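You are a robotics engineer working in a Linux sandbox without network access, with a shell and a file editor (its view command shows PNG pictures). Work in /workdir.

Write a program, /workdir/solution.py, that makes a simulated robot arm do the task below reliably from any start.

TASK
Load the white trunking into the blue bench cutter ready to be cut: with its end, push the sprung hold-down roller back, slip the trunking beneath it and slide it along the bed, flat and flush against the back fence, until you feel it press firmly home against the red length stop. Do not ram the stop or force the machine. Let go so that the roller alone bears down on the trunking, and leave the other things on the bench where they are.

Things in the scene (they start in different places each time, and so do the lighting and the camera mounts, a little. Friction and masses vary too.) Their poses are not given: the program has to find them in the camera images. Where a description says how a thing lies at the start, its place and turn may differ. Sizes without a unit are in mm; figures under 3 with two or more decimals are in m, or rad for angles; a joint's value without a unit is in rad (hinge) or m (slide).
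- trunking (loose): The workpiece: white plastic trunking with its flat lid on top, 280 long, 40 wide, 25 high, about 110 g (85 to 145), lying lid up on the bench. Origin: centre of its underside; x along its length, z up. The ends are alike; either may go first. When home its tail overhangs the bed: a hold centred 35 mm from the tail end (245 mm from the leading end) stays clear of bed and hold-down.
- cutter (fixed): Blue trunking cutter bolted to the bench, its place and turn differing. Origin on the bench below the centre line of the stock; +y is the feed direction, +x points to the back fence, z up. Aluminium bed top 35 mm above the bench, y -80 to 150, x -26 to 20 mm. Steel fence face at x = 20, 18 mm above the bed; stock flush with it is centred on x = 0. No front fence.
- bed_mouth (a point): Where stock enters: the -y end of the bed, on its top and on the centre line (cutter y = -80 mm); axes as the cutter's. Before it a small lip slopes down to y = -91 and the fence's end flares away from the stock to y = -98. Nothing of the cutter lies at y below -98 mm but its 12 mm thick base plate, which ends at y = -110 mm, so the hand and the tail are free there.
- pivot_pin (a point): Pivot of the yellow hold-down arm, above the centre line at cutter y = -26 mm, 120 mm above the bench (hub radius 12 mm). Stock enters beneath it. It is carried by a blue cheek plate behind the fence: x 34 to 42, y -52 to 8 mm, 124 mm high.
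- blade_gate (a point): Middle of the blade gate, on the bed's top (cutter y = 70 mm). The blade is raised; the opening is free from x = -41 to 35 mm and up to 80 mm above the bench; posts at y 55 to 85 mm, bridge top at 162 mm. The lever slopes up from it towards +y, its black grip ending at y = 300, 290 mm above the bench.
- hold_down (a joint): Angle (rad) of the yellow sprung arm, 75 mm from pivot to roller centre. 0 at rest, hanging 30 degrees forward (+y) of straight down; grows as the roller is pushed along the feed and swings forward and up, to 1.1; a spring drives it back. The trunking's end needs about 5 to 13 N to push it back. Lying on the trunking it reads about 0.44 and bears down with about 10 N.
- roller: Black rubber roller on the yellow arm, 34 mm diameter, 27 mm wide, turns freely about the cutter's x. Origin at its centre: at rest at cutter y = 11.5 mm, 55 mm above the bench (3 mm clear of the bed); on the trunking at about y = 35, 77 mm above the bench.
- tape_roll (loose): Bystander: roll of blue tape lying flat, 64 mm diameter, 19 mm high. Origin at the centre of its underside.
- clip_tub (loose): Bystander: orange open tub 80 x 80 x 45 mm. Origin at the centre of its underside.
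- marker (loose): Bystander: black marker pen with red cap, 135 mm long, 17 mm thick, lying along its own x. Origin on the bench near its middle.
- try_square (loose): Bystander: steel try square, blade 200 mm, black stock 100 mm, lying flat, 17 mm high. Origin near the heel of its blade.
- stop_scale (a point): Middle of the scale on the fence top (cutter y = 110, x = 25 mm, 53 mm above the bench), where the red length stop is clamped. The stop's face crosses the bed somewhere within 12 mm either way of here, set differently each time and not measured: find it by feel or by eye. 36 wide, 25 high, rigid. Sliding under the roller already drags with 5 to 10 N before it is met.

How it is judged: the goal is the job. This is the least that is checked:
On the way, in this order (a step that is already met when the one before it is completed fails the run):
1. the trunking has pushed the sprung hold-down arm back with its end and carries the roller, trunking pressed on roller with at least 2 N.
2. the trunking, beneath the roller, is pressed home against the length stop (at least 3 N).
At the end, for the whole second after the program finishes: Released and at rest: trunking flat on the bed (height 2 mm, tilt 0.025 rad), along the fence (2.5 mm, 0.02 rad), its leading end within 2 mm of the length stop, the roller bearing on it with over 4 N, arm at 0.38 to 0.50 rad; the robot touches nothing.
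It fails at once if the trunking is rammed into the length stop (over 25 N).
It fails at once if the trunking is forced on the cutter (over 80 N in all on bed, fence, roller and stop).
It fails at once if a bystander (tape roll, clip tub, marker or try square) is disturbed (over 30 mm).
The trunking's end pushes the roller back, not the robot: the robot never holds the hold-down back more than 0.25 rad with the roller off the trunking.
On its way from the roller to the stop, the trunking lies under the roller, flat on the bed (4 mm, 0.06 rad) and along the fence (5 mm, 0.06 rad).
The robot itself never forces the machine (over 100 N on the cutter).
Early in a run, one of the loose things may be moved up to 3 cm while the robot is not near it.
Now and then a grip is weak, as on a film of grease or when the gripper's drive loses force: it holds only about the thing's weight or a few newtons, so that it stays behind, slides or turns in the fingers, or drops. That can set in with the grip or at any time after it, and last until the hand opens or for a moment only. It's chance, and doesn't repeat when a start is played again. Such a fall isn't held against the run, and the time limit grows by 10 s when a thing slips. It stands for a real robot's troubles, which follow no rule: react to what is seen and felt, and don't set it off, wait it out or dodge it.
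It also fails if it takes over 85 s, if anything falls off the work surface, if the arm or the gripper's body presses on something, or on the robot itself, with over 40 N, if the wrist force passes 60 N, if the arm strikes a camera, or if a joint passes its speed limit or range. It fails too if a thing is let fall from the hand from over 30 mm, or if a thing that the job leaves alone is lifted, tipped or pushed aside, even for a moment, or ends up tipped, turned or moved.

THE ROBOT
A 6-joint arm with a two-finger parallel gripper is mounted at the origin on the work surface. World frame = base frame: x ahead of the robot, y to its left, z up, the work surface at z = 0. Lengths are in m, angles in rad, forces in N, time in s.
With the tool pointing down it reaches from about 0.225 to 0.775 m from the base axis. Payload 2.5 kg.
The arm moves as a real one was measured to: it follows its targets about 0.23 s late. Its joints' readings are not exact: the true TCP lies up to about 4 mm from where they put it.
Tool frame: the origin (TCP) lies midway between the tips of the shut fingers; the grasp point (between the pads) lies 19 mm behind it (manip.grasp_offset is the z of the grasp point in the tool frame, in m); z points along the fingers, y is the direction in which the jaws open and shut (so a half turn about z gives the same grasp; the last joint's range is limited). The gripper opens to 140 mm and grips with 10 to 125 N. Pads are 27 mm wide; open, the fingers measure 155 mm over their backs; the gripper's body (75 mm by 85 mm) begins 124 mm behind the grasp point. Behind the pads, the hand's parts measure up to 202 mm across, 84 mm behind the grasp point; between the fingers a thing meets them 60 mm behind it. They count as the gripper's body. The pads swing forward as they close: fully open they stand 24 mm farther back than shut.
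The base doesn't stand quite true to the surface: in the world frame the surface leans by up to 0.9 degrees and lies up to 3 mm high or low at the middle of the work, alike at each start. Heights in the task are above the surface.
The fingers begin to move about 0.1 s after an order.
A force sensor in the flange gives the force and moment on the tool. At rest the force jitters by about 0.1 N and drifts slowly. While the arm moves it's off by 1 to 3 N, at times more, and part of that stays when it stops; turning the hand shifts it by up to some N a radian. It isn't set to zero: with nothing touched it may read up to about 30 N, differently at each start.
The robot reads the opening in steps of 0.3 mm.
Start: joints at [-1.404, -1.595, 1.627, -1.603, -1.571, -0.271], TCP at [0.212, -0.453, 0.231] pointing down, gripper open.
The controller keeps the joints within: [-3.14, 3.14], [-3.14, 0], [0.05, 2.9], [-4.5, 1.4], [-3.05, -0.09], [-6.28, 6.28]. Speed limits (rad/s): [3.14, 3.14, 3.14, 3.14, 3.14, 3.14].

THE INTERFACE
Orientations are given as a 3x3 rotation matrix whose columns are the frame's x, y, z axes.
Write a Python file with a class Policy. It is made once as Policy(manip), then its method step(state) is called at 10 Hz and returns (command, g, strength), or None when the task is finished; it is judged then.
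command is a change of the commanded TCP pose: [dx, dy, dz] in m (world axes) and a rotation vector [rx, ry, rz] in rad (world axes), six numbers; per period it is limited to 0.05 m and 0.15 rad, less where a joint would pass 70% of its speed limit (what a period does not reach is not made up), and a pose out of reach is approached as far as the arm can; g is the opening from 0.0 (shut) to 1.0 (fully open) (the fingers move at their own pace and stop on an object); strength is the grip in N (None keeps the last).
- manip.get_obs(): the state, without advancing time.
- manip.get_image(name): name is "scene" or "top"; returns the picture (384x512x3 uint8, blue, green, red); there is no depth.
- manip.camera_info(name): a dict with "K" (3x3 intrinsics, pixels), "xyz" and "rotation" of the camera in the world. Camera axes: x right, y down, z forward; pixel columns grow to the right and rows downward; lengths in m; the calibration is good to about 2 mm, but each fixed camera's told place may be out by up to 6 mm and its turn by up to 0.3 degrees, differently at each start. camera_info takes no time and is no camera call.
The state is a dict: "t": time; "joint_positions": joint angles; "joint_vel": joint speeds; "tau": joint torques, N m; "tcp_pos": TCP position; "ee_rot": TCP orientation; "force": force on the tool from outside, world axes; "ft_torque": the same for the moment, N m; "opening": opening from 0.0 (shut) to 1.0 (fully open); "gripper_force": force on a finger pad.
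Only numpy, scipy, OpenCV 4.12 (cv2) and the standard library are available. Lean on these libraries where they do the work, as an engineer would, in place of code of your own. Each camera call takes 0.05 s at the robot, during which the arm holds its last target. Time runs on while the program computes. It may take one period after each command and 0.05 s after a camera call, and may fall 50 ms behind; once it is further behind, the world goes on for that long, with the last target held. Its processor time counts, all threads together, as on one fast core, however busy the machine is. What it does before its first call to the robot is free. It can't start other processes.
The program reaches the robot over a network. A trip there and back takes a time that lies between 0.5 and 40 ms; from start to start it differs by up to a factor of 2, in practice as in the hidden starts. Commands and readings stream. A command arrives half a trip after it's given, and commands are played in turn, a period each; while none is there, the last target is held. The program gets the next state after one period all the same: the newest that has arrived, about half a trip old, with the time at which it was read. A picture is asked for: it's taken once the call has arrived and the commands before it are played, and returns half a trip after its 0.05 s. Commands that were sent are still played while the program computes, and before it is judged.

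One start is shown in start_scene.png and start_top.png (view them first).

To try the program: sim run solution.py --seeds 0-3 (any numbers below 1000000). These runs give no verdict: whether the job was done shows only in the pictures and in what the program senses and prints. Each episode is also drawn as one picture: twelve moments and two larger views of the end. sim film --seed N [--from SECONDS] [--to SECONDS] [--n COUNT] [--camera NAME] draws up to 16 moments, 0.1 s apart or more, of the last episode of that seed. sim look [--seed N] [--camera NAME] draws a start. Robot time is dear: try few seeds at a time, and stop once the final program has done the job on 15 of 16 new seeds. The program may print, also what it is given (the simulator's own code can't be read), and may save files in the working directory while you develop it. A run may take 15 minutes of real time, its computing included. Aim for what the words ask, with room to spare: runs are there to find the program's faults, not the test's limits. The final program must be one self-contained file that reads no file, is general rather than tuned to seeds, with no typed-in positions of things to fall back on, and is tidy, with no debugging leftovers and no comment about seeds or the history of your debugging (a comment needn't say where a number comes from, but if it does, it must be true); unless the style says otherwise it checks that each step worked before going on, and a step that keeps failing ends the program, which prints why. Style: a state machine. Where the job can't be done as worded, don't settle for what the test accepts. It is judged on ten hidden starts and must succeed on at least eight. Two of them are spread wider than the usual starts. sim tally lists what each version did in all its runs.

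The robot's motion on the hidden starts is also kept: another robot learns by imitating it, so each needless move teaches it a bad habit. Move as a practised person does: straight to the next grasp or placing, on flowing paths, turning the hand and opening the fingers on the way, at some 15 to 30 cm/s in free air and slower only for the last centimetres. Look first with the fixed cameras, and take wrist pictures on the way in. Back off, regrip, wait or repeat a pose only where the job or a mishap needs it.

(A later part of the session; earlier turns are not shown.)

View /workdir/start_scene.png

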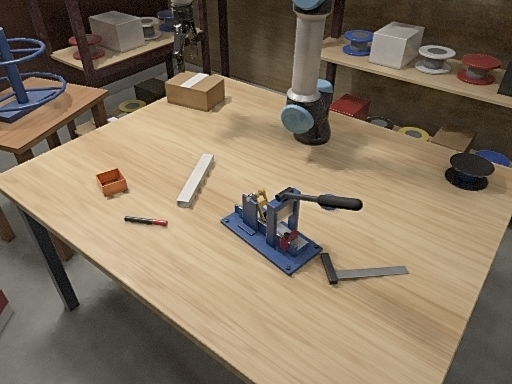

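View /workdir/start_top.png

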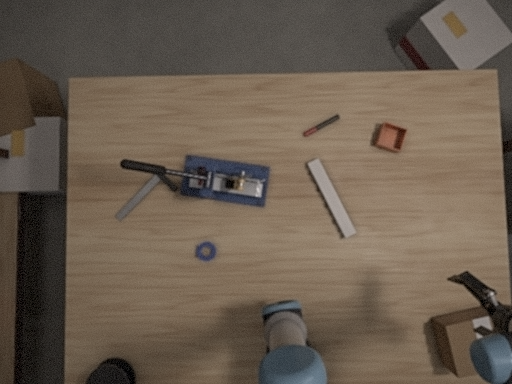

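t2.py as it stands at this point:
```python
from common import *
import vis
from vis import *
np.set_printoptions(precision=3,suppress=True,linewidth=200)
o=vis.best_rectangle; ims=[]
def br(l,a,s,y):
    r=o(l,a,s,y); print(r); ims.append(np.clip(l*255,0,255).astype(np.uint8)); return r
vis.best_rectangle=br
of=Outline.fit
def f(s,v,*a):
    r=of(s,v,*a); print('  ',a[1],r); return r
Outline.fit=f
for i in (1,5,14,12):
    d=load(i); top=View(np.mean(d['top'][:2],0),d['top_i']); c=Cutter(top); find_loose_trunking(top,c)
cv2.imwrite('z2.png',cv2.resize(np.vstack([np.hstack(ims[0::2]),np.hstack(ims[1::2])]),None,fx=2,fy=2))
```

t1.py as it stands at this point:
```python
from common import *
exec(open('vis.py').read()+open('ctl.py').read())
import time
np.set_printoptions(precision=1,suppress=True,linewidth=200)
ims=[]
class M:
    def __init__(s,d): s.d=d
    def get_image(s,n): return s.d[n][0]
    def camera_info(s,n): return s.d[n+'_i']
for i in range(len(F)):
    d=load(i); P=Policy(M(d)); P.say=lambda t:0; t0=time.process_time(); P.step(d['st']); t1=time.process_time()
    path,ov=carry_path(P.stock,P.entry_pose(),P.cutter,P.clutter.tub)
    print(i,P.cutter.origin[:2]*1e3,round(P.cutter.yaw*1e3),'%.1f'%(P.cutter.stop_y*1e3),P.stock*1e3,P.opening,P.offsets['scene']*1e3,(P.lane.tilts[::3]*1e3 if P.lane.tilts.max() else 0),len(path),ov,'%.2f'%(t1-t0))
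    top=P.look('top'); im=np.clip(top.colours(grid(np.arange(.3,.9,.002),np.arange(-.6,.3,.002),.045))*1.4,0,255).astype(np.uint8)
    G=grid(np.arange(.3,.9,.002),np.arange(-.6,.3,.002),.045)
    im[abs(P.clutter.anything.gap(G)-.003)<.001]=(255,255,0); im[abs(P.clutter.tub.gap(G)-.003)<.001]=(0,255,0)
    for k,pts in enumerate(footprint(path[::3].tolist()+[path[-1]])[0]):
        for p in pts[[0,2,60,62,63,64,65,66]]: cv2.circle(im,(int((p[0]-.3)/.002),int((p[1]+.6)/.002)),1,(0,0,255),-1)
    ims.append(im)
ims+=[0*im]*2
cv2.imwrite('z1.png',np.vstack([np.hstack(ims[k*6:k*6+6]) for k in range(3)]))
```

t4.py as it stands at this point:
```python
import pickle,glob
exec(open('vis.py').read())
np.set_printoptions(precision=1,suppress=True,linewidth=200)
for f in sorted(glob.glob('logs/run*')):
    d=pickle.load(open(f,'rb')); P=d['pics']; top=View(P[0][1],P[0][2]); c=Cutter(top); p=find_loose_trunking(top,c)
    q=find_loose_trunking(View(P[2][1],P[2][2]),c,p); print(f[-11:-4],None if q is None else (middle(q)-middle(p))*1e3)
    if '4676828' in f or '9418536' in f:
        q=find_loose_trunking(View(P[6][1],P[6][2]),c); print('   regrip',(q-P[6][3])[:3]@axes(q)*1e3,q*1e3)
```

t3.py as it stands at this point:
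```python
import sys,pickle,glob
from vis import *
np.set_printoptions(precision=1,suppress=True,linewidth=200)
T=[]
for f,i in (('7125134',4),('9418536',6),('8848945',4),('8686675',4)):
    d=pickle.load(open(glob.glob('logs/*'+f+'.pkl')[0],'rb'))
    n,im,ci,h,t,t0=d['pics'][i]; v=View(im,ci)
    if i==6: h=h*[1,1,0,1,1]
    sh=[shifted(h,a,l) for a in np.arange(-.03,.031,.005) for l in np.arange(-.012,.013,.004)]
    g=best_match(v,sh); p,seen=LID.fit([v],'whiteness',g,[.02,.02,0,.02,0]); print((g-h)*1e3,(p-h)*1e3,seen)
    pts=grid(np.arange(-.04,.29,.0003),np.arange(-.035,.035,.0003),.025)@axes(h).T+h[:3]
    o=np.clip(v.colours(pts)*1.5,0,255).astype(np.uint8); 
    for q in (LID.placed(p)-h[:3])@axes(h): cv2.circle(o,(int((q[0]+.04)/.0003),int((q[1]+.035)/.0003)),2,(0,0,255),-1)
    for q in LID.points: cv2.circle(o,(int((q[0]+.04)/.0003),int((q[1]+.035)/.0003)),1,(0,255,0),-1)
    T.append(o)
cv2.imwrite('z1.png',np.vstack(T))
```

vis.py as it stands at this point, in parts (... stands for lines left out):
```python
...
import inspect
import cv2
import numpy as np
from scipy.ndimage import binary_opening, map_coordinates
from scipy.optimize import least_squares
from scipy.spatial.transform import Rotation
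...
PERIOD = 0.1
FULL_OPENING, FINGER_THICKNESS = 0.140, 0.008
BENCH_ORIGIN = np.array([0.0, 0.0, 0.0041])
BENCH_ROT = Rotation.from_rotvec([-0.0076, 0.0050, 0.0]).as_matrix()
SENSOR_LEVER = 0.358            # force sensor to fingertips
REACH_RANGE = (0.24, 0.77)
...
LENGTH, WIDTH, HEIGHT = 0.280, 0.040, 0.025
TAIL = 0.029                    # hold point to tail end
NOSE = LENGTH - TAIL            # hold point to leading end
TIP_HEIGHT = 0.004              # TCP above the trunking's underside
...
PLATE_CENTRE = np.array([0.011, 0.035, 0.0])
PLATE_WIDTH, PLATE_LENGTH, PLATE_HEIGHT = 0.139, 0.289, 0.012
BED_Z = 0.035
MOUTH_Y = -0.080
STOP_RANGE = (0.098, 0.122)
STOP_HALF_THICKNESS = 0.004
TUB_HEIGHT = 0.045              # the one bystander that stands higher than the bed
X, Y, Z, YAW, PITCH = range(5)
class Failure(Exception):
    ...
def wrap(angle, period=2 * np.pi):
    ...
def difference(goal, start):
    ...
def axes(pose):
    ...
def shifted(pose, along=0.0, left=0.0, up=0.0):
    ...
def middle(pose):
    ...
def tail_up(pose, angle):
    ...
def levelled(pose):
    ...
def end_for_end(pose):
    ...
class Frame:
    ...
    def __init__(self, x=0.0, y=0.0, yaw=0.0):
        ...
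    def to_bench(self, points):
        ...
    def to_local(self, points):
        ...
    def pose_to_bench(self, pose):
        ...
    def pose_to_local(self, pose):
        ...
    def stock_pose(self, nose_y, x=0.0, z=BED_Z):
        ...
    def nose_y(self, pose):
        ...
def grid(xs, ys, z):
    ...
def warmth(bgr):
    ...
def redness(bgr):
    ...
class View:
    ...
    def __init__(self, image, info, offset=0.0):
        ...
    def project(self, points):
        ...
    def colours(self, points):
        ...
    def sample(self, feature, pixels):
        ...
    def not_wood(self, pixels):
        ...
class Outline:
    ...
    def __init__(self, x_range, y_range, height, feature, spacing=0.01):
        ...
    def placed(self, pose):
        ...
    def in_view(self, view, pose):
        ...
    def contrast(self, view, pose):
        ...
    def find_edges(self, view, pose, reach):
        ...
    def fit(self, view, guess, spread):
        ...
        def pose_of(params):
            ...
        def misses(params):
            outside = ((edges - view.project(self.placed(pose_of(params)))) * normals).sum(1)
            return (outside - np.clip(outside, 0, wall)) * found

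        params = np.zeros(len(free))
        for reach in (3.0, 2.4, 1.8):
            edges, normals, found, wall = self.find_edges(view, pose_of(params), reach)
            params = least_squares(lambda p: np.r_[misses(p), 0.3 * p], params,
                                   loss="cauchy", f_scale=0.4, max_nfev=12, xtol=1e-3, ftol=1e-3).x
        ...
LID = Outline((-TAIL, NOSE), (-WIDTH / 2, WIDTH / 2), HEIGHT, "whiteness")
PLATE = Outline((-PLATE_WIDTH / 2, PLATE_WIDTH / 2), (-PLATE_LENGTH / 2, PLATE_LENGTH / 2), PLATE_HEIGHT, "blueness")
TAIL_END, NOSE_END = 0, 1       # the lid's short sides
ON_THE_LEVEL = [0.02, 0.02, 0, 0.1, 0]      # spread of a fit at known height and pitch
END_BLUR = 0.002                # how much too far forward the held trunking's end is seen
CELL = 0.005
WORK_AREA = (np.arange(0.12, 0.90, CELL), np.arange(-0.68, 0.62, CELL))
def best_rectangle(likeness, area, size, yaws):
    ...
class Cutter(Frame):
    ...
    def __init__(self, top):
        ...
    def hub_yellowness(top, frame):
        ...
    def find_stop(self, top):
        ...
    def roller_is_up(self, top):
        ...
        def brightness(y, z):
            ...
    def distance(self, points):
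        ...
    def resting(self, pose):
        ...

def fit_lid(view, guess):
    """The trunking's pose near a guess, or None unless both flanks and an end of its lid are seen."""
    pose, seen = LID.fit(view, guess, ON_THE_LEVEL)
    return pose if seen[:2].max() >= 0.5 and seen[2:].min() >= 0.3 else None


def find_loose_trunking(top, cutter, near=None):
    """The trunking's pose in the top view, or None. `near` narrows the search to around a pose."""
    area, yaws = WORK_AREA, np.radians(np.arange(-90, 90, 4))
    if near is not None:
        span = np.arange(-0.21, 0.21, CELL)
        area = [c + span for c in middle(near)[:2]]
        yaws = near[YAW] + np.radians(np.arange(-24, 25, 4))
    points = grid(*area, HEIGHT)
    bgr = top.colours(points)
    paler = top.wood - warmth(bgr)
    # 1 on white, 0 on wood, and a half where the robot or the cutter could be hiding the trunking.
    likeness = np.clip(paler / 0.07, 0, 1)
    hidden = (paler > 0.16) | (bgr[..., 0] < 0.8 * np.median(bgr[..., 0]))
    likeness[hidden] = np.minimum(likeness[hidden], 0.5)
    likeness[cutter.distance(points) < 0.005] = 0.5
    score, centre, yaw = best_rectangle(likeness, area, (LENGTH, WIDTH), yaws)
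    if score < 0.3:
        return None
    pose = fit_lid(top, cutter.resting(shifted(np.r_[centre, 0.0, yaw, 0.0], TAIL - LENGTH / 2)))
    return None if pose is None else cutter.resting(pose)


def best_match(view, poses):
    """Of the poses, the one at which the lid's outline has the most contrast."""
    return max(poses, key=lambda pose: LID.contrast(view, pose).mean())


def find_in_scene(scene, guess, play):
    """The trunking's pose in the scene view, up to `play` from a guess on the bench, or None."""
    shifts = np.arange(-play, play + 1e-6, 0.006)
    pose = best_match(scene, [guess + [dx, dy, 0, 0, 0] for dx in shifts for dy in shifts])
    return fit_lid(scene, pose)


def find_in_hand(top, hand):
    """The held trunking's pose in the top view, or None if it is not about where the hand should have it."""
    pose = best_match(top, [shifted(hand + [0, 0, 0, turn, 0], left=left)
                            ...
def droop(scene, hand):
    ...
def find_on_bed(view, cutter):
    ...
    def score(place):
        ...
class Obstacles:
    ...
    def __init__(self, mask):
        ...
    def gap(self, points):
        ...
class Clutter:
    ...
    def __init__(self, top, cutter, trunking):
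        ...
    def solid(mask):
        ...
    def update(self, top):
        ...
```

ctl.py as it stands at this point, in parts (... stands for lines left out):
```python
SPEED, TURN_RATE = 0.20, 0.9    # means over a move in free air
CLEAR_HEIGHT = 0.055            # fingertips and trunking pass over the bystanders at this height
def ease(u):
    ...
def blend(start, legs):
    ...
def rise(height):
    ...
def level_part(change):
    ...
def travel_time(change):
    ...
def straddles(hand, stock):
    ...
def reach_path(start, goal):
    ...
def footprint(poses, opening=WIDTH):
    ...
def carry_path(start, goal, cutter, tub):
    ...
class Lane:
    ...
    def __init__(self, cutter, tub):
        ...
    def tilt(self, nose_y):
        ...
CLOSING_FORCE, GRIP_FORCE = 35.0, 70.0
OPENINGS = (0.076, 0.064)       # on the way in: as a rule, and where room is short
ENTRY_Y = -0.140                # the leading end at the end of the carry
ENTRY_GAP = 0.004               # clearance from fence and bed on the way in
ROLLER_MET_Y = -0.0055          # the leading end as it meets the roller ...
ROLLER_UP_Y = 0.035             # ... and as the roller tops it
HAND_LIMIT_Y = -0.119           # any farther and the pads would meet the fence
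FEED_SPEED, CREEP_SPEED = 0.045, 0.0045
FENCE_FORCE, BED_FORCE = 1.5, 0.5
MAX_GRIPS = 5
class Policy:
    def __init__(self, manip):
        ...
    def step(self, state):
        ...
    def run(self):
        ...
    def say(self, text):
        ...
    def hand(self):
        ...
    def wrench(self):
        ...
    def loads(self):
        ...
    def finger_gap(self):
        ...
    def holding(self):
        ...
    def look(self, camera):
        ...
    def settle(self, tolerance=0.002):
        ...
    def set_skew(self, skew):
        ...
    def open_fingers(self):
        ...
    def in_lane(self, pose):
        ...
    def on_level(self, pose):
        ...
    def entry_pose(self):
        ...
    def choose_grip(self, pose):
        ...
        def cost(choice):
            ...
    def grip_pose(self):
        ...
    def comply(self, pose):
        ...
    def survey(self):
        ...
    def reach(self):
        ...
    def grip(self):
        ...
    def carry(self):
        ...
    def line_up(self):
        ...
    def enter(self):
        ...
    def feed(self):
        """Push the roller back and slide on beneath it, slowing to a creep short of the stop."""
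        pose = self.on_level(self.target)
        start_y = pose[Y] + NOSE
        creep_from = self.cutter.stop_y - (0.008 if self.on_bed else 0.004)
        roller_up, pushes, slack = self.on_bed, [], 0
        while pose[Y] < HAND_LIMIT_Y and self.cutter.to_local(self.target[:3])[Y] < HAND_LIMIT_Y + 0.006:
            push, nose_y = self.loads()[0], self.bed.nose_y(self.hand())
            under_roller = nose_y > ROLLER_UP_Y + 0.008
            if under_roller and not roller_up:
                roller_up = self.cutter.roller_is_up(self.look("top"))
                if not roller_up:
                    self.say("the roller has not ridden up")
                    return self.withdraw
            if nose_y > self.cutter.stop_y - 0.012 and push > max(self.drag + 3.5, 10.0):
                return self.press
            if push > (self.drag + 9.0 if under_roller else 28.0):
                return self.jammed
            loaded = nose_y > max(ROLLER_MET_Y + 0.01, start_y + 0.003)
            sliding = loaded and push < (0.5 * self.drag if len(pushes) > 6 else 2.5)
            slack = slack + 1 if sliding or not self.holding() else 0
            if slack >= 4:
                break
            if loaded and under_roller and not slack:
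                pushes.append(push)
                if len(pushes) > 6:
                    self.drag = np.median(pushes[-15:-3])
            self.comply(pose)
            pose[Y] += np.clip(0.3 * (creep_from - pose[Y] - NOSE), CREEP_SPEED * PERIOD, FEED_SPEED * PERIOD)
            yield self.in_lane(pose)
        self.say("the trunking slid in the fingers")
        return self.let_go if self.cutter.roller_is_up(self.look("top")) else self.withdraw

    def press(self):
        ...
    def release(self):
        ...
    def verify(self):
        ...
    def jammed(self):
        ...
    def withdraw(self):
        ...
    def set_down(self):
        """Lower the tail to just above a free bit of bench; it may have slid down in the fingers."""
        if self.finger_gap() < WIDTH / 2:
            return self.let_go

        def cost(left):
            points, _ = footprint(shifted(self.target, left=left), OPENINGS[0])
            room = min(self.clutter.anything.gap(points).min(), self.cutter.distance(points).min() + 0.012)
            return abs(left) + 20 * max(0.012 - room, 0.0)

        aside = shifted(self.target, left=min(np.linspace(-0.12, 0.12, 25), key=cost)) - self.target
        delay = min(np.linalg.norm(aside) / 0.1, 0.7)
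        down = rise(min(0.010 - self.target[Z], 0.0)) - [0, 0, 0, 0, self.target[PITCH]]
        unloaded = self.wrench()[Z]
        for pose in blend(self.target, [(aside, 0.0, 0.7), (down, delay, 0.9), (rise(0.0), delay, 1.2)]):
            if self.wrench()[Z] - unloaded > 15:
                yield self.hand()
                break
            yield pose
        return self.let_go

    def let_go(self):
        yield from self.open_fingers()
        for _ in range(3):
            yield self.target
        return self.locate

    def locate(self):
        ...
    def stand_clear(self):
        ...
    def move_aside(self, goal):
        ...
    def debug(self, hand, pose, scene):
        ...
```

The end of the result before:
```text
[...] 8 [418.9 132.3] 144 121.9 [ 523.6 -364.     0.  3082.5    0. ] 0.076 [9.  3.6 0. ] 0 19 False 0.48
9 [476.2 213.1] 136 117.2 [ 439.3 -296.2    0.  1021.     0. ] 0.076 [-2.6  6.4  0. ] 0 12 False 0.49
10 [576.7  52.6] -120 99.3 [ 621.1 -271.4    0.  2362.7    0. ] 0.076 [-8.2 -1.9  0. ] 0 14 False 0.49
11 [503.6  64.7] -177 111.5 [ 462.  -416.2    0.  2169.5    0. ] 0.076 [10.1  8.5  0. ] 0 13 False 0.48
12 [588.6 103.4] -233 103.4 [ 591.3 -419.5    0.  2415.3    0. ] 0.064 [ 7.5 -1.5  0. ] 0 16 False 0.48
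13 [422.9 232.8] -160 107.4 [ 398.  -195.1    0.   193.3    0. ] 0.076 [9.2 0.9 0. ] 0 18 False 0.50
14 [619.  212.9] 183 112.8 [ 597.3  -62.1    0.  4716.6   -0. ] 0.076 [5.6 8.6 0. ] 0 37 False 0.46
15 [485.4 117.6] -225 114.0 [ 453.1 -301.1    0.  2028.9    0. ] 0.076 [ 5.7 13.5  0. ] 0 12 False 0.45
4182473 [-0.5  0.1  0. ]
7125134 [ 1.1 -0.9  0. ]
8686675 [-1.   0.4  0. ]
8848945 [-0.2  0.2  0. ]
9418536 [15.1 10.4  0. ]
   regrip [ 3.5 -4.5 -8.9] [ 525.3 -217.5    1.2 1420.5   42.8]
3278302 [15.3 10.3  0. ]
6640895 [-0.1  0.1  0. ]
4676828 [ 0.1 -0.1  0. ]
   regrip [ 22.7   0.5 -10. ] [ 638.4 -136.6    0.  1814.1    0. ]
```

```bash
cd /workdir; cat > t2.py <<'E'
import pickle,glob,vis
from vis import *
np.set_printoptions(precision=3,suppress=True,linewidth=200)
d=pickle.load(open(glob.glob('logs/*4676828.pkl')[0],'rb')); P=d['pics']; c=Cutter(View(P[0][1],P[0][2]))
o=vis.best_rectangle; ims=[]
def br(l,a,s,y):
    r=o(l,a,s,y); print(r); ims.append(np.clip(l*255,0,255).astype(np.uint8)); return r
vis.best_rectangle=br
of=Outline.fit
def f(s,v,*a):
    r=of(s,v,*a); print('  ',a[0],r); return r
Outline.fit=f
find_loose_trunking(View(P[6][1],P[6][2]),c); print(P[6][3])
cv2.imwrite('z2.png',cv2.resize(ims[0][50:190],None,fx=5,fy=5))
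E
python3 t2.py
```

View /workdir/z2.png

```text
(0.6528788208961487, array([ 0.61 , -0.037]), np.float64(-1.2915436464758039))
   [ 0.641 -0.144  0.     1.85   0.   ] (array([ 0.638, -0.137,  0.   ,  1.814,  0.   ]), array([0.667, 0.   , 0.929, 0.857]))
[ 0.644 -0.159  0.01   1.777  0.   ]
```

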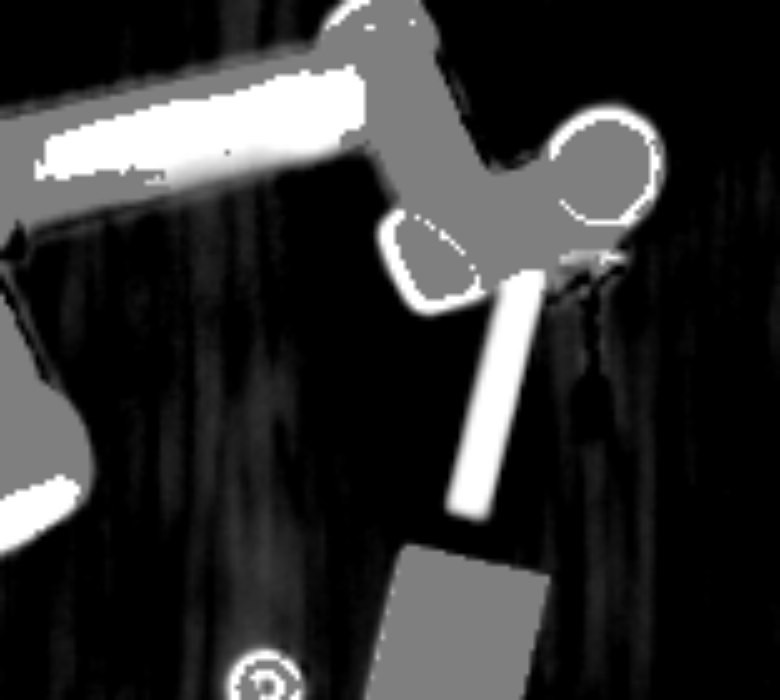

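```bash
cd /workdir; python3 - <<'E'
s=open('vis.py').read()
a=s.index('def find_loose_trunking('); b=s.index('def best_match')
s=s[:a]+'''def find_loose_trunking(top, cutter, near=None):
    """The trunking's pose in the top view, or None. `near` narrows the search to around a pose."""
    area, yaws = WORK_AREA, np.radians(np.arange(-90, 90, 4))
    if near is not None:
        area = [c + np.arange(-0.21, 0.21, CELL) for c in middle(near)[:2]]
        yaws = near[YAW] + np.radians(np.arange(-24, 25, 4))
    lightest_shade = 0.8 * np.median(top.colours(grid(*area, HEIGHT))[..., 0])

    def likeness(points):
        """1 on white, 0 on wood, and a half where the robot or the cutter could be hiding the trunking."""
        bgr = top.colours(points)
        paler = top.wood - warmth(bgr)
        hidden = (paler > 0.16) | (bgr[..., 0] < lightest_shade)
        return np.where(cutter.distance(points) < 0.005, 0.5, np.clip(paler / 0.07, 0, np.where(hidden, 0.5, 1)))

    def centre_line(pose, alongs):
        return likeness(grid(alongs, np.linspace(-0.008, 0.008, 3), HEIGHT) @ axes(pose).T + pose[:3]).mean(0)

    score, centre, yaw = best_rectangle(likeness(grid(*area, HEIGHT)), area, (LENGTH, WIDTH), yaws)
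    if score < 0.25:
        return None
    pose = shifted(np.r_[centre, 0.0, yaw, 0.0], TAIL - LENGTH / 2)
    slides = np.arange(-0.1, 0.1, 0.002)
    cover = np.array([centre_line(pose, slide + np.linspace(-TAIL, NOSE, 71)).mean() for slide in slides])
    pose = fit_lid(top, cutter.resting(shifted(pose, slides[cover.argmax()])))
    # Only an end with bare bench beyond it tells where the trunking lies along its length.
    if pose is None or centre_line(pose, np.array([-TAIL - 0.011, NOSE + 0.011])).min() > 0.4:
        return None
    return cutter.resting(pose)


'''+s[b:]
s=s.replace("lightest_shade","darkest_lid")
open('vis.py','w').write(s)
E
python3 t1.py | cut -c1-100; python3 t4.py; cat vis.py ctl.py hook.py > dev.py; sim run dev.py --seeds 4-11
```

```text
0 [558.  236.9] 225 107.2 [ 675.9 -293.9    0.  2427.4    0. ] 0.076 [15.4  2.4  0. ] 0 12 False 0.5
1 [548.4  50.9] -245 117.8 [ 601.1 -372.3    0.  2847.4    0. ] 0.076 [0.6 3.6 0. ] 0 21 False 0.52
2 [598.2 135. ] -205 110.4 [ 533.3 -250.7    0.  2593.4    0. ] 0.076 [-1.2  9.3  0. ] 0 18 False 0.
3 [508.2 224.2] -210 116.9 [ 606.6 -182.5    0.  2625.3    0. ] 0.076 [-5.9 -5.5  0. ] 0 18 False 0.
4 [539.3  79.1] -113 98.1 [ 474.8 -482.     0.  1060.1    0. ] 0.076 [ 5.  -5.2  0. ] 0 13 False 0.5
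5 [600.7  18.7] 41 100.7 [ 549.7 -421.9    0.  2619.1    0. ] 0.076 [ 5.7 10.3  0. ] [110.4 101.2  9
6 [522.5 111.9] -62 122.0 [ 394.5 -358.5    0.   960.7    0. ] 0.076 [5.7 1.9 0. ] 0 11 False 0.46
7 [465.6 202.9] -131 106.9 [ 547.4 -467.7    0.  1833.     0. ] 0.076 [-3.  7.  0.] 0 20 False 0.42
8 [418.9 132.3] 144 121.9 [ 523.6 -364.     0.  3082.4    0. ] 0.076 [9.  3.6 0. ] 0 19 False 0.45
9 [476.2 213.1] 136 117.2 [ 439.4 -296.3    0.  1021.5    0. ] 0.076 [-2.6  6.3  0. ] 0 12 False 0.5
10 [576.7  52.6] -120 99.3 [ 621.1 -271.4    0.  2362.7    0. ] 0.076 [-8.2 -1.9  0. ] 0 14 False 0.
11 [503.6  64.7] -177 111.5 [ 462.  -416.2    0.  2169.5    0. ] 0.076 [10.1  8.5  0. ] 0 13 False 0
12 [588.6 103.4] -233 103.4 [ 591.3 -419.6    0.  2414.9    0. ] 0.064 [ 7.5 -1.5  0. ] 0 16 False 0
13 [422.9 232.8] -160 107.4 [ 397.9 -195.1    0.   193.4    0. ] 0.076 [9.4 1.  0. ] 0 18 False 0.45
14 [619.  212.9] 183 112.8 [ 598.9  -62.1    0.  4697.9   -0. ] 0.076 [6.2 8.5 0. ] 0 37 False 0.49
15 [485.4 117.6] -225 114.0 [ 453.1 -301.1    0.  2028.5    0. ] 0.076 [ 5.7 13.6  0. ] 0 12 False 0
4182473 [-0.4  0.1  0. ]
7125134 [ 1.1 -0.9  0. ]
8686675 [-1.   0.5  0. ]
8848945 [-0.2  0.2  0. ]
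9418536 [15.1 10.4  0. ]
seed 4: ran (16.58 s, 0.12 s of it while the program computed)
  peaks (forces smoothed over 0.04 s; joint_speed as a share of its limit): {'wrist_N': 16.67, 'joint_speed': 0.36}
  printed:
    6195725
    held [-2.9  3.8  0. ] 2.9 droop 0.00 off [-5.36 -5.86  0.  ] lane [0. 0. 0. 0. 0. 0. 0.]
    survey@0.0 reach@0.0 grip@3.9 carry@4.2 line_up@6.1 enter@6.6 feed@9.3 press@13.7 release@14.0
    verify True None 0.11688676345113283
    verify@15.1 the trunking is loaded@15.1
    fence x -1.4 at y -56 | roller y -2.7 peak 13.9 | drag 5.9 | stop seen 116.9 felt 114.3 push 15.7 | end x -1.9 z 36.2 yaw -4.4 loads [5.71 0.78 1.94 0.31] grips 1
seed 5: ran (15.84 s, 0.12 s of it while the program computed)
  peaks (forces smoothed over 0.04 s; joint_speed as a share of its limit): {'wrist_N': 14.15, 'joint_speed': 0.46}
  printed:
    5177153
    held [ 1.9 -1.1 -0. ] 6.5 droop 0.00 off [ 4.94 -5.34  0.  ] lane [0. 0. 0. 0. 0. 0. 0.]
    survey@0.0 reach@0.0 grip@2.5 carry@2.8 line_up@4.2 enter@4.7 feed@7.4 press@13.0 release@13.3
    verify True 0.1 0.09808344945151516
    verify@14.4 the trunking is loaded@14.4
    fence x 0.1 at y -43 | roller y 1.6 peak 10.4 | drag 5.7 | stop seen 98.1 felt 103.0 push 14.0 | end x 1.4 z 35.3 yaw 5.5 loads [6.55 0.58 2.44 0.43] grips 1
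seed 6: ran (15.22 s, 0.09 s of it while the program computed)
  peaks (forces smoothed over 0.04 s; joint_speed as a share of its limit): {'wrist_N': 14.28, 'joint_speed': 0.56}
  printed:
    5441215
    held [ 1.5 -2.1 -0. ] 14.5 droop 0.00 off [5.56 1.78 0.  ] lane [0. 0. 0. 0. 0. 0. 0.]
    survey@0.0 reach@0.0 grip@2.3 carry@2.6 line_up@3.8 enter@4.3 feed@6.9 press@12.4 release@12.7
    verify True 0.124 0.122
    verify@13.8 the trunking is loaded@13.8
    fence x -0.8 at y -51 | roller y -2.2 peak 10.1 | drag 6.1 | stop seen 122.0 felt 124.0 push 14.7 | end x 0.4 z 35.6 yaw -0.5 loads [6.09 0.37 2.07 0.34] grips 1
seed 7: ran (15.87 s, 0.1 s of it while the program computed)
  peaks (forces smoothed over 0.04 s; joint_speed as a share of its limit): {'wrist_N': 15.26, 'joint_speed': 0.24}
  printed:
    6638437
    held [-5.3  0.2  0. ] -5.1 droop 0.00 off [-3.01  7.04  0.  ] lane [0. 0. 0. 0. 0. 0. 0.]
    survey@0.0 reach@0.0 grip@3.0 carry@3.3 line_up@5.4 enter@5.9 feed@8.7 press@13.0 release@13.3
    verify True 0.106 0.10692173145509402
    verify@14.4 the trunking is loaded@14.4
    fence x -0.4 at y -49 | roller y -4.8 peak 11.9 | drag 6.7 | stop seen 106.9 felt 105.3 push 15.0 | end x -0.5 z 35.4 yaw -6.1 loads [6.51 1.06 1.32 0.21] grips 1
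seed 8: ran (15.9 s, 0.14 s of it while the program computed)
  peaks (forces smoothed over 0.04 s; joint_speed as a share of its limit): {'wrist_N': 14.43, 'joint_speed': 0.43}
  printed:
    4097181
    held [-3.8  1.6 -0. ] -21.3 droop 0.00 off [9.19 3.86 0.  ] lane [0. 0. 0. 0. 0. 0. 0.]
    survey@0.0 reach@0.0 reach@1.9 grip@3.4 carry@3.7 line_up@5.7 enter@6.2 feed@8.9 press@13.0 release@13.3
    verify True 0.119 0.12188578488788912
    verify@14.4 the trunking is loaded@14.4
    fence x 0.0 at y -44 | roller y -4.2 peak 11.0 | drag 6.3 | stop seen 121.9 felt 117.6 push 13.4 | end x -1.1 z 35.8 yaw -5.8 loads [5.93 0.59 2.09 0.31] grips 1
seed 9: ran (15.56 s, 0.13 s of it while the program computed)
  peaks (forces smoothed over 0.04 s; joint_speed as a share of its limit): {'wrist_N': 14.9, 'joint_speed': 0.51}
  printed:
    9447950
    held [-3.1 -6.7 -0. ] 0.3 droop 0.00 off [-2.58  6.42  0.  ] lane [0. 0. 0. 0. 0. 0. 0.]
    survey@0.0 reach@0.0 reach@1.6 grip@3.1 carry@3.4 line_up@4.6 enter@5.1 feed@7.9 press@12.7 release@13.0
    verify True 0.114 0.11721470593344585
    verify@14.1 the trunking is loaded@14.1
    fence x -0.9 at y -52 | roller y -3.3 peak 11.0 | drag 6.6 | stop seen 117.2 felt 116.5 push 15.4 | end x 0.1 z 35.9 yaw 0.1 loads [7.37 0.83 2.2  0.34] grips 1
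seed 10: ran (15.09 s, 0.16 s of it while the program computed)
  peaks (forces smoothed over 0.04 s; joint_speed as a share of its limit): {'wrist_N': 14.41, 'joint_speed': 0.39}
  printed:
    1007856
    held [-2.2  2.5 -0. ] 2.1 droop 0.00 off [10.11  8.48  0.  ] lane [0. 0. 0. 0. 0. 0. 0.]
    survey@0.0 reach@0.0 grip@2.5 carry@2.8 line_up@4.2 enter@4.7 feed@7.4 press@12.2 release@12.5
    verify True 0.111 0.11150834319743277
    verify@13.6 the trunking is loaded@13.6
    fence x -0.3 at y -46 | roller y -2.1 peak 9.4 | drag 5.5 | stop seen 111.5 felt 111.5 push 13.9 | end x 0.4 z 35.5 yaw -0.7 loads [5.57 0.86 2.21 0.35] grips 1
seed 11: ran (15.82 s, 0.11 s of it while the program computed)
  peaks (forces smoothed over 0.04 s; joint_speed as a share of its limit): {'wrist_N': 16.57, 'joint_speed': 0.42}
  printed:
    1928000
    held [-5.   5.9 -0. ] -6.4 droop 0.00 off [ 7.36 -1.49  0.  ] lane [0. 0. 0. 0. 0. 0. 0.]
    survey@0.0 reach@0.0 grip@3.3 carry@3.6 line_up@5.3 enter@5.8 feed@8.6 press@12.9 release@13.2
    verify True 0.1 0.10338125414554271
    verify@14.3 the trunking is loaded@14.3
    fence x 0.1 at y -44 | roller y -4.6 peak 10.5 | drag 5.1 | stop seen 103.4 felt 101.7 push 15.3 | end x 0.5 z 35.6 yaw -4.1 loads [4.79 0.14 1.48 0.26] grips 1
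seed 4 drawn, picture: /workdir/pics/film_36_4.png
seed 5 drawn, picture: /workdir/pics/film_36_5.png
seed 6 drawn, picture: /workdir/pics/film_36_6.png
seed 7 drawn, picture: /workdir/pics/film_36_7.png
seed 8 drawn, picture: /workdir/pics/film_36_8.png
seed 9 drawn, picture: /workdir/pics/film_36_9.png
seed 10 drawn, picture: /workdir/pics/film_36_10.png
seed 11 drawn, picture: /workdir/pics/film_36_11.png
8 run
Traceback (most recent call last):
  File "/workdir/t4.py", line 8, in <module>
    q=find_loose_trunking(View(P[6][1],P[6][2]),c); print('   regrip',(q-P[6][3])[:3]@axes(q)*1e3,q*1e3)
                                                                       ~^~~~~~~~
TypeError: unsupported operand type(s) for -: 'NoneType' and 'float'
```

```bash
cd /workdir; cat > t3.py <<'E'
import sys,pickle,glob
from vis import *
np.set_printoptions(precision=1,suppress=True,linewidth=200)
T=[]
for f,err in (('6195725',-2.6),('5177153',4.9),('5441215',2),('6638437',-1.6),('4097181',-4.3),('9447950',-.7),('1007856',0),('1928000',-1.7),('3278302',3.7),('6640895',1.7)):
    d=pickle.load(open(glob.glob('logs/*'+f+'.pkl')[0],'rb'))
    n,im,ci,h,t,t0=[p for p in d['pics'][3:] if p[0]=='top'][0]; v=View(im,ci)
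    p=find_in_hand(v,h)
    px,n_,fo,wall=LID.find_edges(v,shifted(p,.002),3); e=LID.sides==1
    out=((px-v.project(LID.placed(p)))*n_).sum(1)[e]
    L=[l for l in d['log'] if l[3] in('enter','feed')]; Y=np.array([l[4][1][1]+NOSE for l in L])*1e3; W=np.array([l[4][2][0] for l in L]); k=np.argmax(Y>-14)
    print(f,err,'wall %.1f'%(wall[e].mean()*3.2),'edge %.1f'%(np.median(out)*3.2),'along %.1f'%((p-h)[:3]@axes(h)[:,0]*1e3),Y[k:k+6],W[k:k+6])
    pts=grid(np.arange(.2,.29,.0003),np.arange(-.035,.035,.0003),.025)@axes(p).T+p[:3]
    o=np.clip(v.colours(pts)*1.5,0,255).astype(np.uint8); o[::4,int((NOSE-.2)/.0003)]=(0,0,255); o[::4,int((NOSE-.2-err/1e3)/.0003)]=(0,255,0)
    T.append(o)
cv2.imwrite('z1.png',np.vstack([np.hstack(T[:5]),np.hstack(T[5:])]))
E
python3 t3.py
```

View /workdir/z1.png

```text
6195725 -2.6 wall 0.0 edge 1.8 along -2.9 [-11.1  -6.6  -2.7   1.5   5.8  10.2] [ 1.9  1.5  9.3 10.3 10.9 12.1]
5177153 4.9 wall 2.7 edge 1.0 along 1.9 [-11.   -6.5  -2.    1.6   5.9  10.3] [ 1.3  1.4  2.7  7.9  9.5 10.4]
5441215 2 wall 2.3 edge 1.1 along 1.5 [-10.7  -6.2  -2.2   1.9   6.2  10.7] [1.7 1.1 7.4 8.9 9.6 9. ]
6638437 -1.6 wall 0.4 edge 3.0 along -5.3 [-13.4  -8.9  -4.8  -0.8   3.6   7.9] [ 1.6  1.1  8.2  8.7 10.7 11.2]
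4097181 -4.3 wall 2.1 edge 2.1 along -3.8 [-12.3  -7.8  -4.2   0.1   4.4   8.8] [ 0.7  0.4  7.5  8.  10.3 11. ]
9447950 -0.7 wall 0.2 edge 1.8 along -3.1 [-11.8  -7.3  -3.3   0.8   5.2   9.6] [2.5 2.4 7.9 8.7 9.3 9.9]
1007856 0 wall 3.0 edge 2.0 along -2.2 [-10.2  -5.8  -2.1   2.2   6.6  11. ] [0.5 0.9 7.8 8.6 8.3 9. ]
1928000 -1.7 wall 1.9 edge 2.3 along -5.0 [-13.   -8.6  -4.6  -0.6   3.7   8.1] [0.6 0.6 7.1 8.1 9.2 9.5]
3278302 3.7 wall 1.0 edge 3.0 along 1.3 [-10.3  -5.8  -1.3   2.3   6.6  10.9] [ 1.1  1.2  1.6  8.4 10.2 10.9]
6640895 1.7 wall 1.3 edge 2.2 along -1.1 [-12.2  -7.8  -3.5   0.6   4.2   8.6] [-0.1 -0.1  0.8  7.2  7.   8.2]
```

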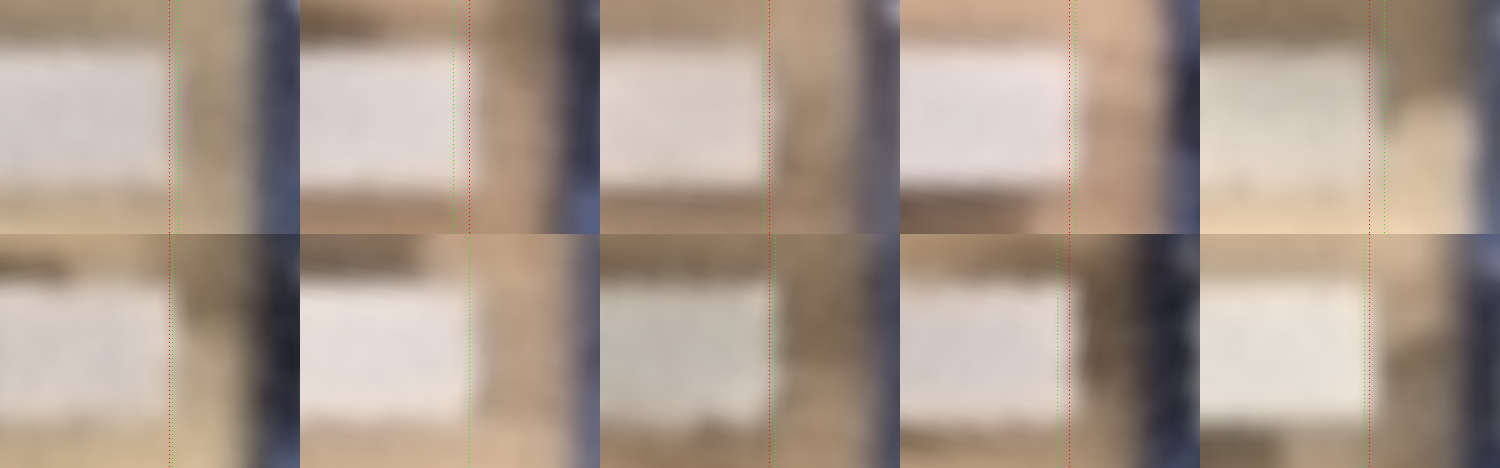

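```bash
cd /workdir; python3 - <<'E'
def rep(s,a,b):
    assert s.count(a)==1,(s.count(a),a); return s.replace(a,b)
s=open('vis.py').read()
s=rep(s,'''            return (outside - np.clip(outside, 0, wall)) * found
''','''            # A wall may or may not look like the top, but it looks alike along a whole side.
            return (outside - np.clip(same_side @ outside, 0, wall)) * found
''')
s=rep(s,'''reach)
            params = least''','''reach)
            same_side = (self.sides[:, None] == self.sides) * found
            same_side = same_side / np.maximum(same_side.sum(1, keepdims=True), 1)
            params = least''')
open('vis.py','w').write(s)
s=open('ctl.py').read()
s=rep(s,'''        creep_from = self.cutter.stop_y - (0.008 if self.on_bed else 0.004)
        roller_up, pushes, slack = self.on_bed, [], 0
''','''        stop_y, doubt = self.cutter.stop_y, 0.010
        idle, pushes, slack = self.loads()[0], [], 0
        roller_met = roller_up = start_y > ROLLER_MET_Y + 0.015
''')
s=rep(s,'''            under_roller = nose_y''','''            if not roller_met and push > idle + 3.0:
                # The roller's place is known, so meeting it tells how far off the cameras were.
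                error = nose_y - 0.6 * FEED_SPEED * PERIOD - ROLLER_MET_Y
                roller_met, stop_y, doubt = True, stop_y + 0.8 * np.clip(error, -0.008, 0.006), 0.005
            under_roller = nose_y''')
s=rep(s,"nose_y > self.cutter.stop_y - 0.012 and push","nose_y > stop_y - 0.012 and push")
s=rep(s,"0.3 * (creep_from - pose[Y] - NOSE)","0.3 * (stop_y - doubt - pose[Y] - NOSE)")
open('ctl.py','w').write(s)
E
python3 t1.py | cut -c1-100 | tail -4
cat > inj.py <<'E'

_S=dict(on=False,done=False,n=0)
_step=_P.step
def _masked(s,st):
    if _S['on'] and MASK: st=dict(st,opening=36.8/140,gripper_force=70.)
    return _step(s,st)
_P.step=_masked
def inject(s,r):
    if r is None or _S['done']: return r
    if not _S['on'] and s.cutter is not None and WHEN(s,s.bed.nose_y(s.hand())): _S['on']=True; print('INJECT',round(s.state['t'],1))
    if _S['on']:
        _S['n']+=1
        if r[1]>.3 or _S['n']>STEPS: _S['on']=False; _S['done']=True; return r
        return r[0],GAP/140,10
    return r
E
mk(){ (cat vis.py ctl.py hook.py inj.py; echo "WHEN=lambda s,y:$2; STEPS=$3; GAP=$4; MASK=$5") > dev_$1.py; }
declare -f mk > mk.sh
mk A "s.name=='carry'" 999 40.0 1; mk B "s.name=='carry' and s.hand()[2]>.037" 4 50 0; mk D "s.name=='feed'" 999 40.0 1; mk E "s.name=='feed' and y>.06" 999 40.0 1
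i=5; for k in A B D E; do sim run dev_$k.py --seeds $i > o_$k.txt 2>&1 & i=$((i+1)); done; wait; tail -n 20 o_?.txt
```

```text
12 [588.6 103.4] -233 103.4 [ 591.4 -419.3    0.  2417.1    0. ] 0.064 [ 7.7 -1.5  0. ] 0 16 False 0
13 [422.9 232.8] -160 107.3 [ 397.8 -195.3    0.   195.     0. ] 0.076 [9.5 1.  0. ] 0 18 False 0.54
14 [619.  212.8] 182 112.8 [ 598.6  -62.     0.  4702.3   -0. ] 0.076 [6.  8.5 0. ] 0 37 False 0.53
15 [485.4 117.6] -225 114.0 [ 453.1 -301.1    0.  2029.1    0. ] 0.076 [ 5.7 13.5  0. ] 0 12 False 0
==> o_A.txt <==
seed 5: stopped at 4.55 s: the force at the wrist passed 60 N (4.55 s, 0.12 s of it while the program computed)
  peaks (forces smoothed over 0.04 s; joint_speed as a share of its limit): {'wrist_N': 61.63, 'joint_speed': 0.46}
  printed:
    0375828
    INJECT 2.8
    survey@0.0 reach@0.0 grip@2.5 carry@2.8 the trunking slipped in the carry@3.5
seed 5 drawn, picture: /workdir/pics/film_40_5.png
1 run

==> o_B.txt <==
seed 6: stopped at 4.57 s: the force at the wrist passed 60 N (4.57 s, 0.12 s of it while the program computed)
  peaks (forces smoothed over 0.04 s; joint_speed as a share of its limit): {'wrist_N': 63.42, 'joint_speed': 0.56}
  printed:
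    5926123
    INJECT 3.5
    survey@0.0 reach@0.0 grip@2.3 carry@2.6 the trunking slipped in the carry@3.7
seed 6 drawn, picture: /workdir/pics/film_39_6.png
1 run

==> o_D.txt <==
seed 7: ran (27.56 s, 0.22 s of it while the program computed)
  peaks (forces smoothed over 0.04 s; joint_speed as a share of its limit): {'wrist_N': 15.74, 'joint_speed': 0.24}
  printed:
    7883286
    held [-5.1  1.   0. ] -6.7 droop 0.00 off [-2.99  7.04  0.  ] lane [0. 0. 0. 0. 0. 0. 0.]
    INJECT 8.8
    survey@0.0 reach@0.0 grip@3.1 carry@3.4 line_up@5.5 enter@6.0 feed@8.8 the roller has not ridden up@10.3
    held [-2.3 -0.   0. ] -8.0 droop 0.00 off [-2.99  7.04  0.  ] lane [0. 0. 0. 0. 0. 0. 0.]
    withdraw@10.3 set_down@12.3 let_go@13.5 locate@14.0 reach@14.0 grip@15.9 carry@16.2 line_up@17.2 enter@17.7 feed@20.3 press@24.7 release@25.0
    verify True 0.106 0.10692773616614003
    verify@26.1 the trunking is loaded@26.1
    fence x -0.9 at y -54 | roller y -4.3 peak 11.5 | drag 5.9 | stop seen 106.9 felt 105.5 push 15.8 | end x -0.4 z 36.0 yaw -4.5 loads [6.28 0.64 1.31 0.24] grips 2
seed 7 drawn, picture: /workdir/pics/film_37_7.png
1 run

==> o_E.txt <==
seed 8: ran (23.52 s, 0.11 s of it while the program computed)
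  peaks (forces smoothed over 0.04 s; joint_speed as a share of its limit): {'wrist_N': 17.33, 'joint_speed': 0.43}
  printed:
    3736952
    held [-3.8  2.1 -0. ] -23.8 droop 0.00 off [9.24 3.85 0.  ] lane [0. 0. 0. 0. 0. 0. 0.]
    INJECT 11.0
    survey@0.0 reach@0.0 reach@1.9 grip@3.3 carry@3.6 line_up@5.6 enter@6.1 feed@8.9 the trunking slid in the fingers@11.9
    let_go@11.9 locate@12.5 reach@14.3 grip@16.5 feed@16.8 press@20.6 release@20.9
    verify True 0.119 0.12188578488788912
    verify@22.0 the trunking is loaded@22.0
    fence x 0.1 at y -44 | roller y -4.2 peak 11.3 | drag 6.9 | stop seen 121.9 felt 119.8 push 17.4 | end x -1.4 z 36.4 yaw -7.3 loads [8.07 0.6  2.88 0.43] grips 2
seed 8 drawn, picture: /workdir/pics/film_38_8.png
1 run
```

```bash
cd /workdir; python3 - <<'E'
def rep(s,a,b):
    assert s.count(a)==1,(s.count(a),a); return s.replace(a,b)
s=open('ctl.py').read()
s=rep(s,'''        """Lower the tail to just above a free bit of bench; it may have slid down in the fingers."""''','''        """Lower the hand over a free bit of bench, but not so far as to meet trunking that has dropped out."""''')
a=s.index("        down = rise(min(0.010"); b=s.index("    def let_go")
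s=s[:a]+'''        down = rise(min(HEIGHT + 0.002 - TIP_HEIGHT - self.target[Z], 0.0)) - [0, 0, 0, 0, self.target[PITCH]]
        yield from blend(self.target, [(aside, 0.0, 0.7), (down, delay, 0.7)])
        yield from self.settle()
        return self.let_go

'''+s[b:]
open('ctl.py','w').write(s)
E
. ./mk.sh; rm o_?.txt
mk A "s.name=='carry'" 999 40.0 1; mk B "s.name=='carry' and s.hand()[2]>.037" 4 50 0; mk C "s.name=='enter'" 999 40.0 1; mk I "s.name=='enter' and y>-.04" 6 50 0
i=5; for k in A B C I; do sim run dev_$k.py --seeds $i > o_$k.txt 2>&1 & i=$((i+1)); done; wait; tail -n 20 o_?.txt
```

```text
==> o_A.txt <==
seed 5: ran (20.19 s, 0.3 s of it while the program computed)
  peaks (forces smoothed over 0.04 s; joint_speed as a share of its limit): {'wrist_N': 15.39, 'joint_speed': 0.46}
  printed:
    2816169
    INJECT 2.9
    survey@0.0 reach@0.0 grip@2.6 carry@2.9 the trunking slipped in the carry@3.6
    held [ 0.6 -1.   0. ] 7.8 droop 0.00 off [ 4.96 -5.43  0.  ] lane [0. 0. 0. 0. 0. 0. 0.]
    set_down@3.6 let_go@4.5 locate@5.0 reach@5.0 grip@7.0 carry@7.3 line_up@8.7 enter@9.2 feed@11.9 press@17.3 release@17.6
    verify True 0.101 0.09807994927411409
    verify@18.7 the trunking is loaded@18.7
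    fence x -0.4 at y -48 | roller y 0.3 peak 11.0 | drag 5.6 | stop seen 98.1 felt 103.1 push 15.5 | end x 1.2 z 35.4 yaw 4.9 loads [5.33 1.36 2.21 0.42] grips 2
seed 5 drawn, picture: /workdir/pics/film_41_5.png
1 run

==> o_B.txt <==
seed 6: ran (20.29 s, 0.23 s of it while the program computed)
  peaks (forces smoothed over 0.04 s; joint_speed as a share of its limit): {'wrist_N': 14.65, 'joint_speed': 0.56}
  printed:
    8551395
    INJECT 3.5
    survey@0.0 reach@0.0 grip@2.3 carry@2.6 the trunking slipped in the carry@3.7
    held [ 2.6 -2.  -0. ] 12.6 droop 0.00 off [5.37 1.72 0.  ] lane [0. 0. 0. 0. 0. 0. 0.]
    set_down@3.7 let_go@4.6 locate@5.3 reach@5.3 grip@7.3 carry@7.6 line_up@8.5 enter@9.0 feed@11.7 press@17.4 release@17.8
    verify True 0.124 0.122
    verify@18.9 the trunking is loaded@18.9
    fence x -0.8 at y -50 | roller y -0.9 peak 10.2 | drag 5.9 | stop seen 122.0 felt 125.9 push 14.6 | end x 0.9 z 35.7 yaw 1.3 loads [5.49 0.18 1.85 0.35] grips 2
seed 6 drawn, picture: /workdir/pics/film_42_6.png
1 run

==> o_C.txt <==
seed 7: ran (38.37 s, 0.38 s of it while the program computed)
  peaks (forces smoothed over 0.04 s; joint_speed as a share of its limit): {'wrist_N': 14.59, 'joint_speed': 0.25}
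  printed:
    6892253
    held [-5.3  1.1  0. ] -8.6 droop 0.00 off [-2.99  7.04  0.  ] lane [0. 0. 0. 0. 0. 0. 0.]
    INJECT 5.9
    survey@0.0 reach@0.0 grip@3.0 carry@3.3 line_up@5.4 enter@5.9 the trunking did not find its way onto the bed@9.8
    held [-2.9  0.3  0. ] -10.0 droop 0.06 off [-2.99  7.04  0.  ] lane [0. 0. 0. 0. 0. 0. 0.]
    withdraw@9.8 set_down@11.1 let_go@12.0 locate@12.5 stand_clear@12.5 locate@14.9 reach@14.9 grip@18.0 carry@18.3 line_up@19.2 the trunking does not sit true in the hand@19.8
    held [-3.1  0.4  0. ] -10.8 droop 0.00 off [-2.99  7.04  0.  ] lane [0. 0. 0. 0. 0. 0. 0.]
    set_down@19.8 let_go@20.8 locate@21.3 stand_clear@21.3 locate@23.6 reach@23.6 grip@26.7 carry@27.0 line_up@27.9 enter@28.4 feed@31.1 press@35.5 release@35.8
    verify True 0.106 0.10692773616614003
    verify@36.9 the trunking is loaded@36.9
    fence x -0.9 at y -51 | roller y -2.2 peak 11.0 | drag 5.5 | stop seen 106.9 felt 105.3 push 14.6 | end x -0.8 z 36.0 yaw -4.6 loads [6.64 0.35 1.3  0.24] grips 3
seed 7 drawn, picture: /workdir/pics/film_44_7.png
1 run

==> o_I.txt <==
seed 8: ran (29.18 s, 0.25 s of it while the program computed)
  peaks (forces smoothed over 0.04 s; joint_speed as a share of its limit): {'wrist_N': 15.54, 'joint_speed': 0.43}
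  printed:
    1509888
    survey@0.0 reach@0.0 reach@1.9 grip@3.4 carry@3.7 line_up@5.7 the trunking does not sit true in the hand@6.2
    held [ 2.2  2.6 -0. ] -11.0 droop 0.00 off [9.24 3.85 0.  ] lane [0. 0. 0. 0. 0. 0. 0.]
    INJECT 12.7
    set_down@6.2 let_go@7.2 locate@7.7 reach@7.7 grip@8.6 carry@8.9 line_up@9.8 enter@10.3 the trunking did not find its way onto the bed@12.9
    held [ 1.3  2.2 -0. ] -13.1 droop 0.00 off [9.24 3.85 0.  ] lane [0. 0. 0. 0. 0. 0. 0.]
    withdraw@12.9 set_down@14.0 let_go@14.0 locate@14.7 reach@14.7 grip@16.7 carry@17.0 line_up@18.1 enter@18.6 feed@21.3 press@26.3 release@26.6
    verify True 0.119 0.12188578488788912
    verify@27.7 the trunking is loaded@27.7
    fence x 0.2 at y -42 | roller y -5.0 peak 14.4 | drag 6.5 | stop seen 121.9 felt 119.4 push 15.1 | end x -1.5 z 36.5 yaw -8.4 loads [6.55 0.86 2.55 0.37] grips 3
seed 8 drawn, picture: /workdir/pics/film_43_8.png
1 run
```

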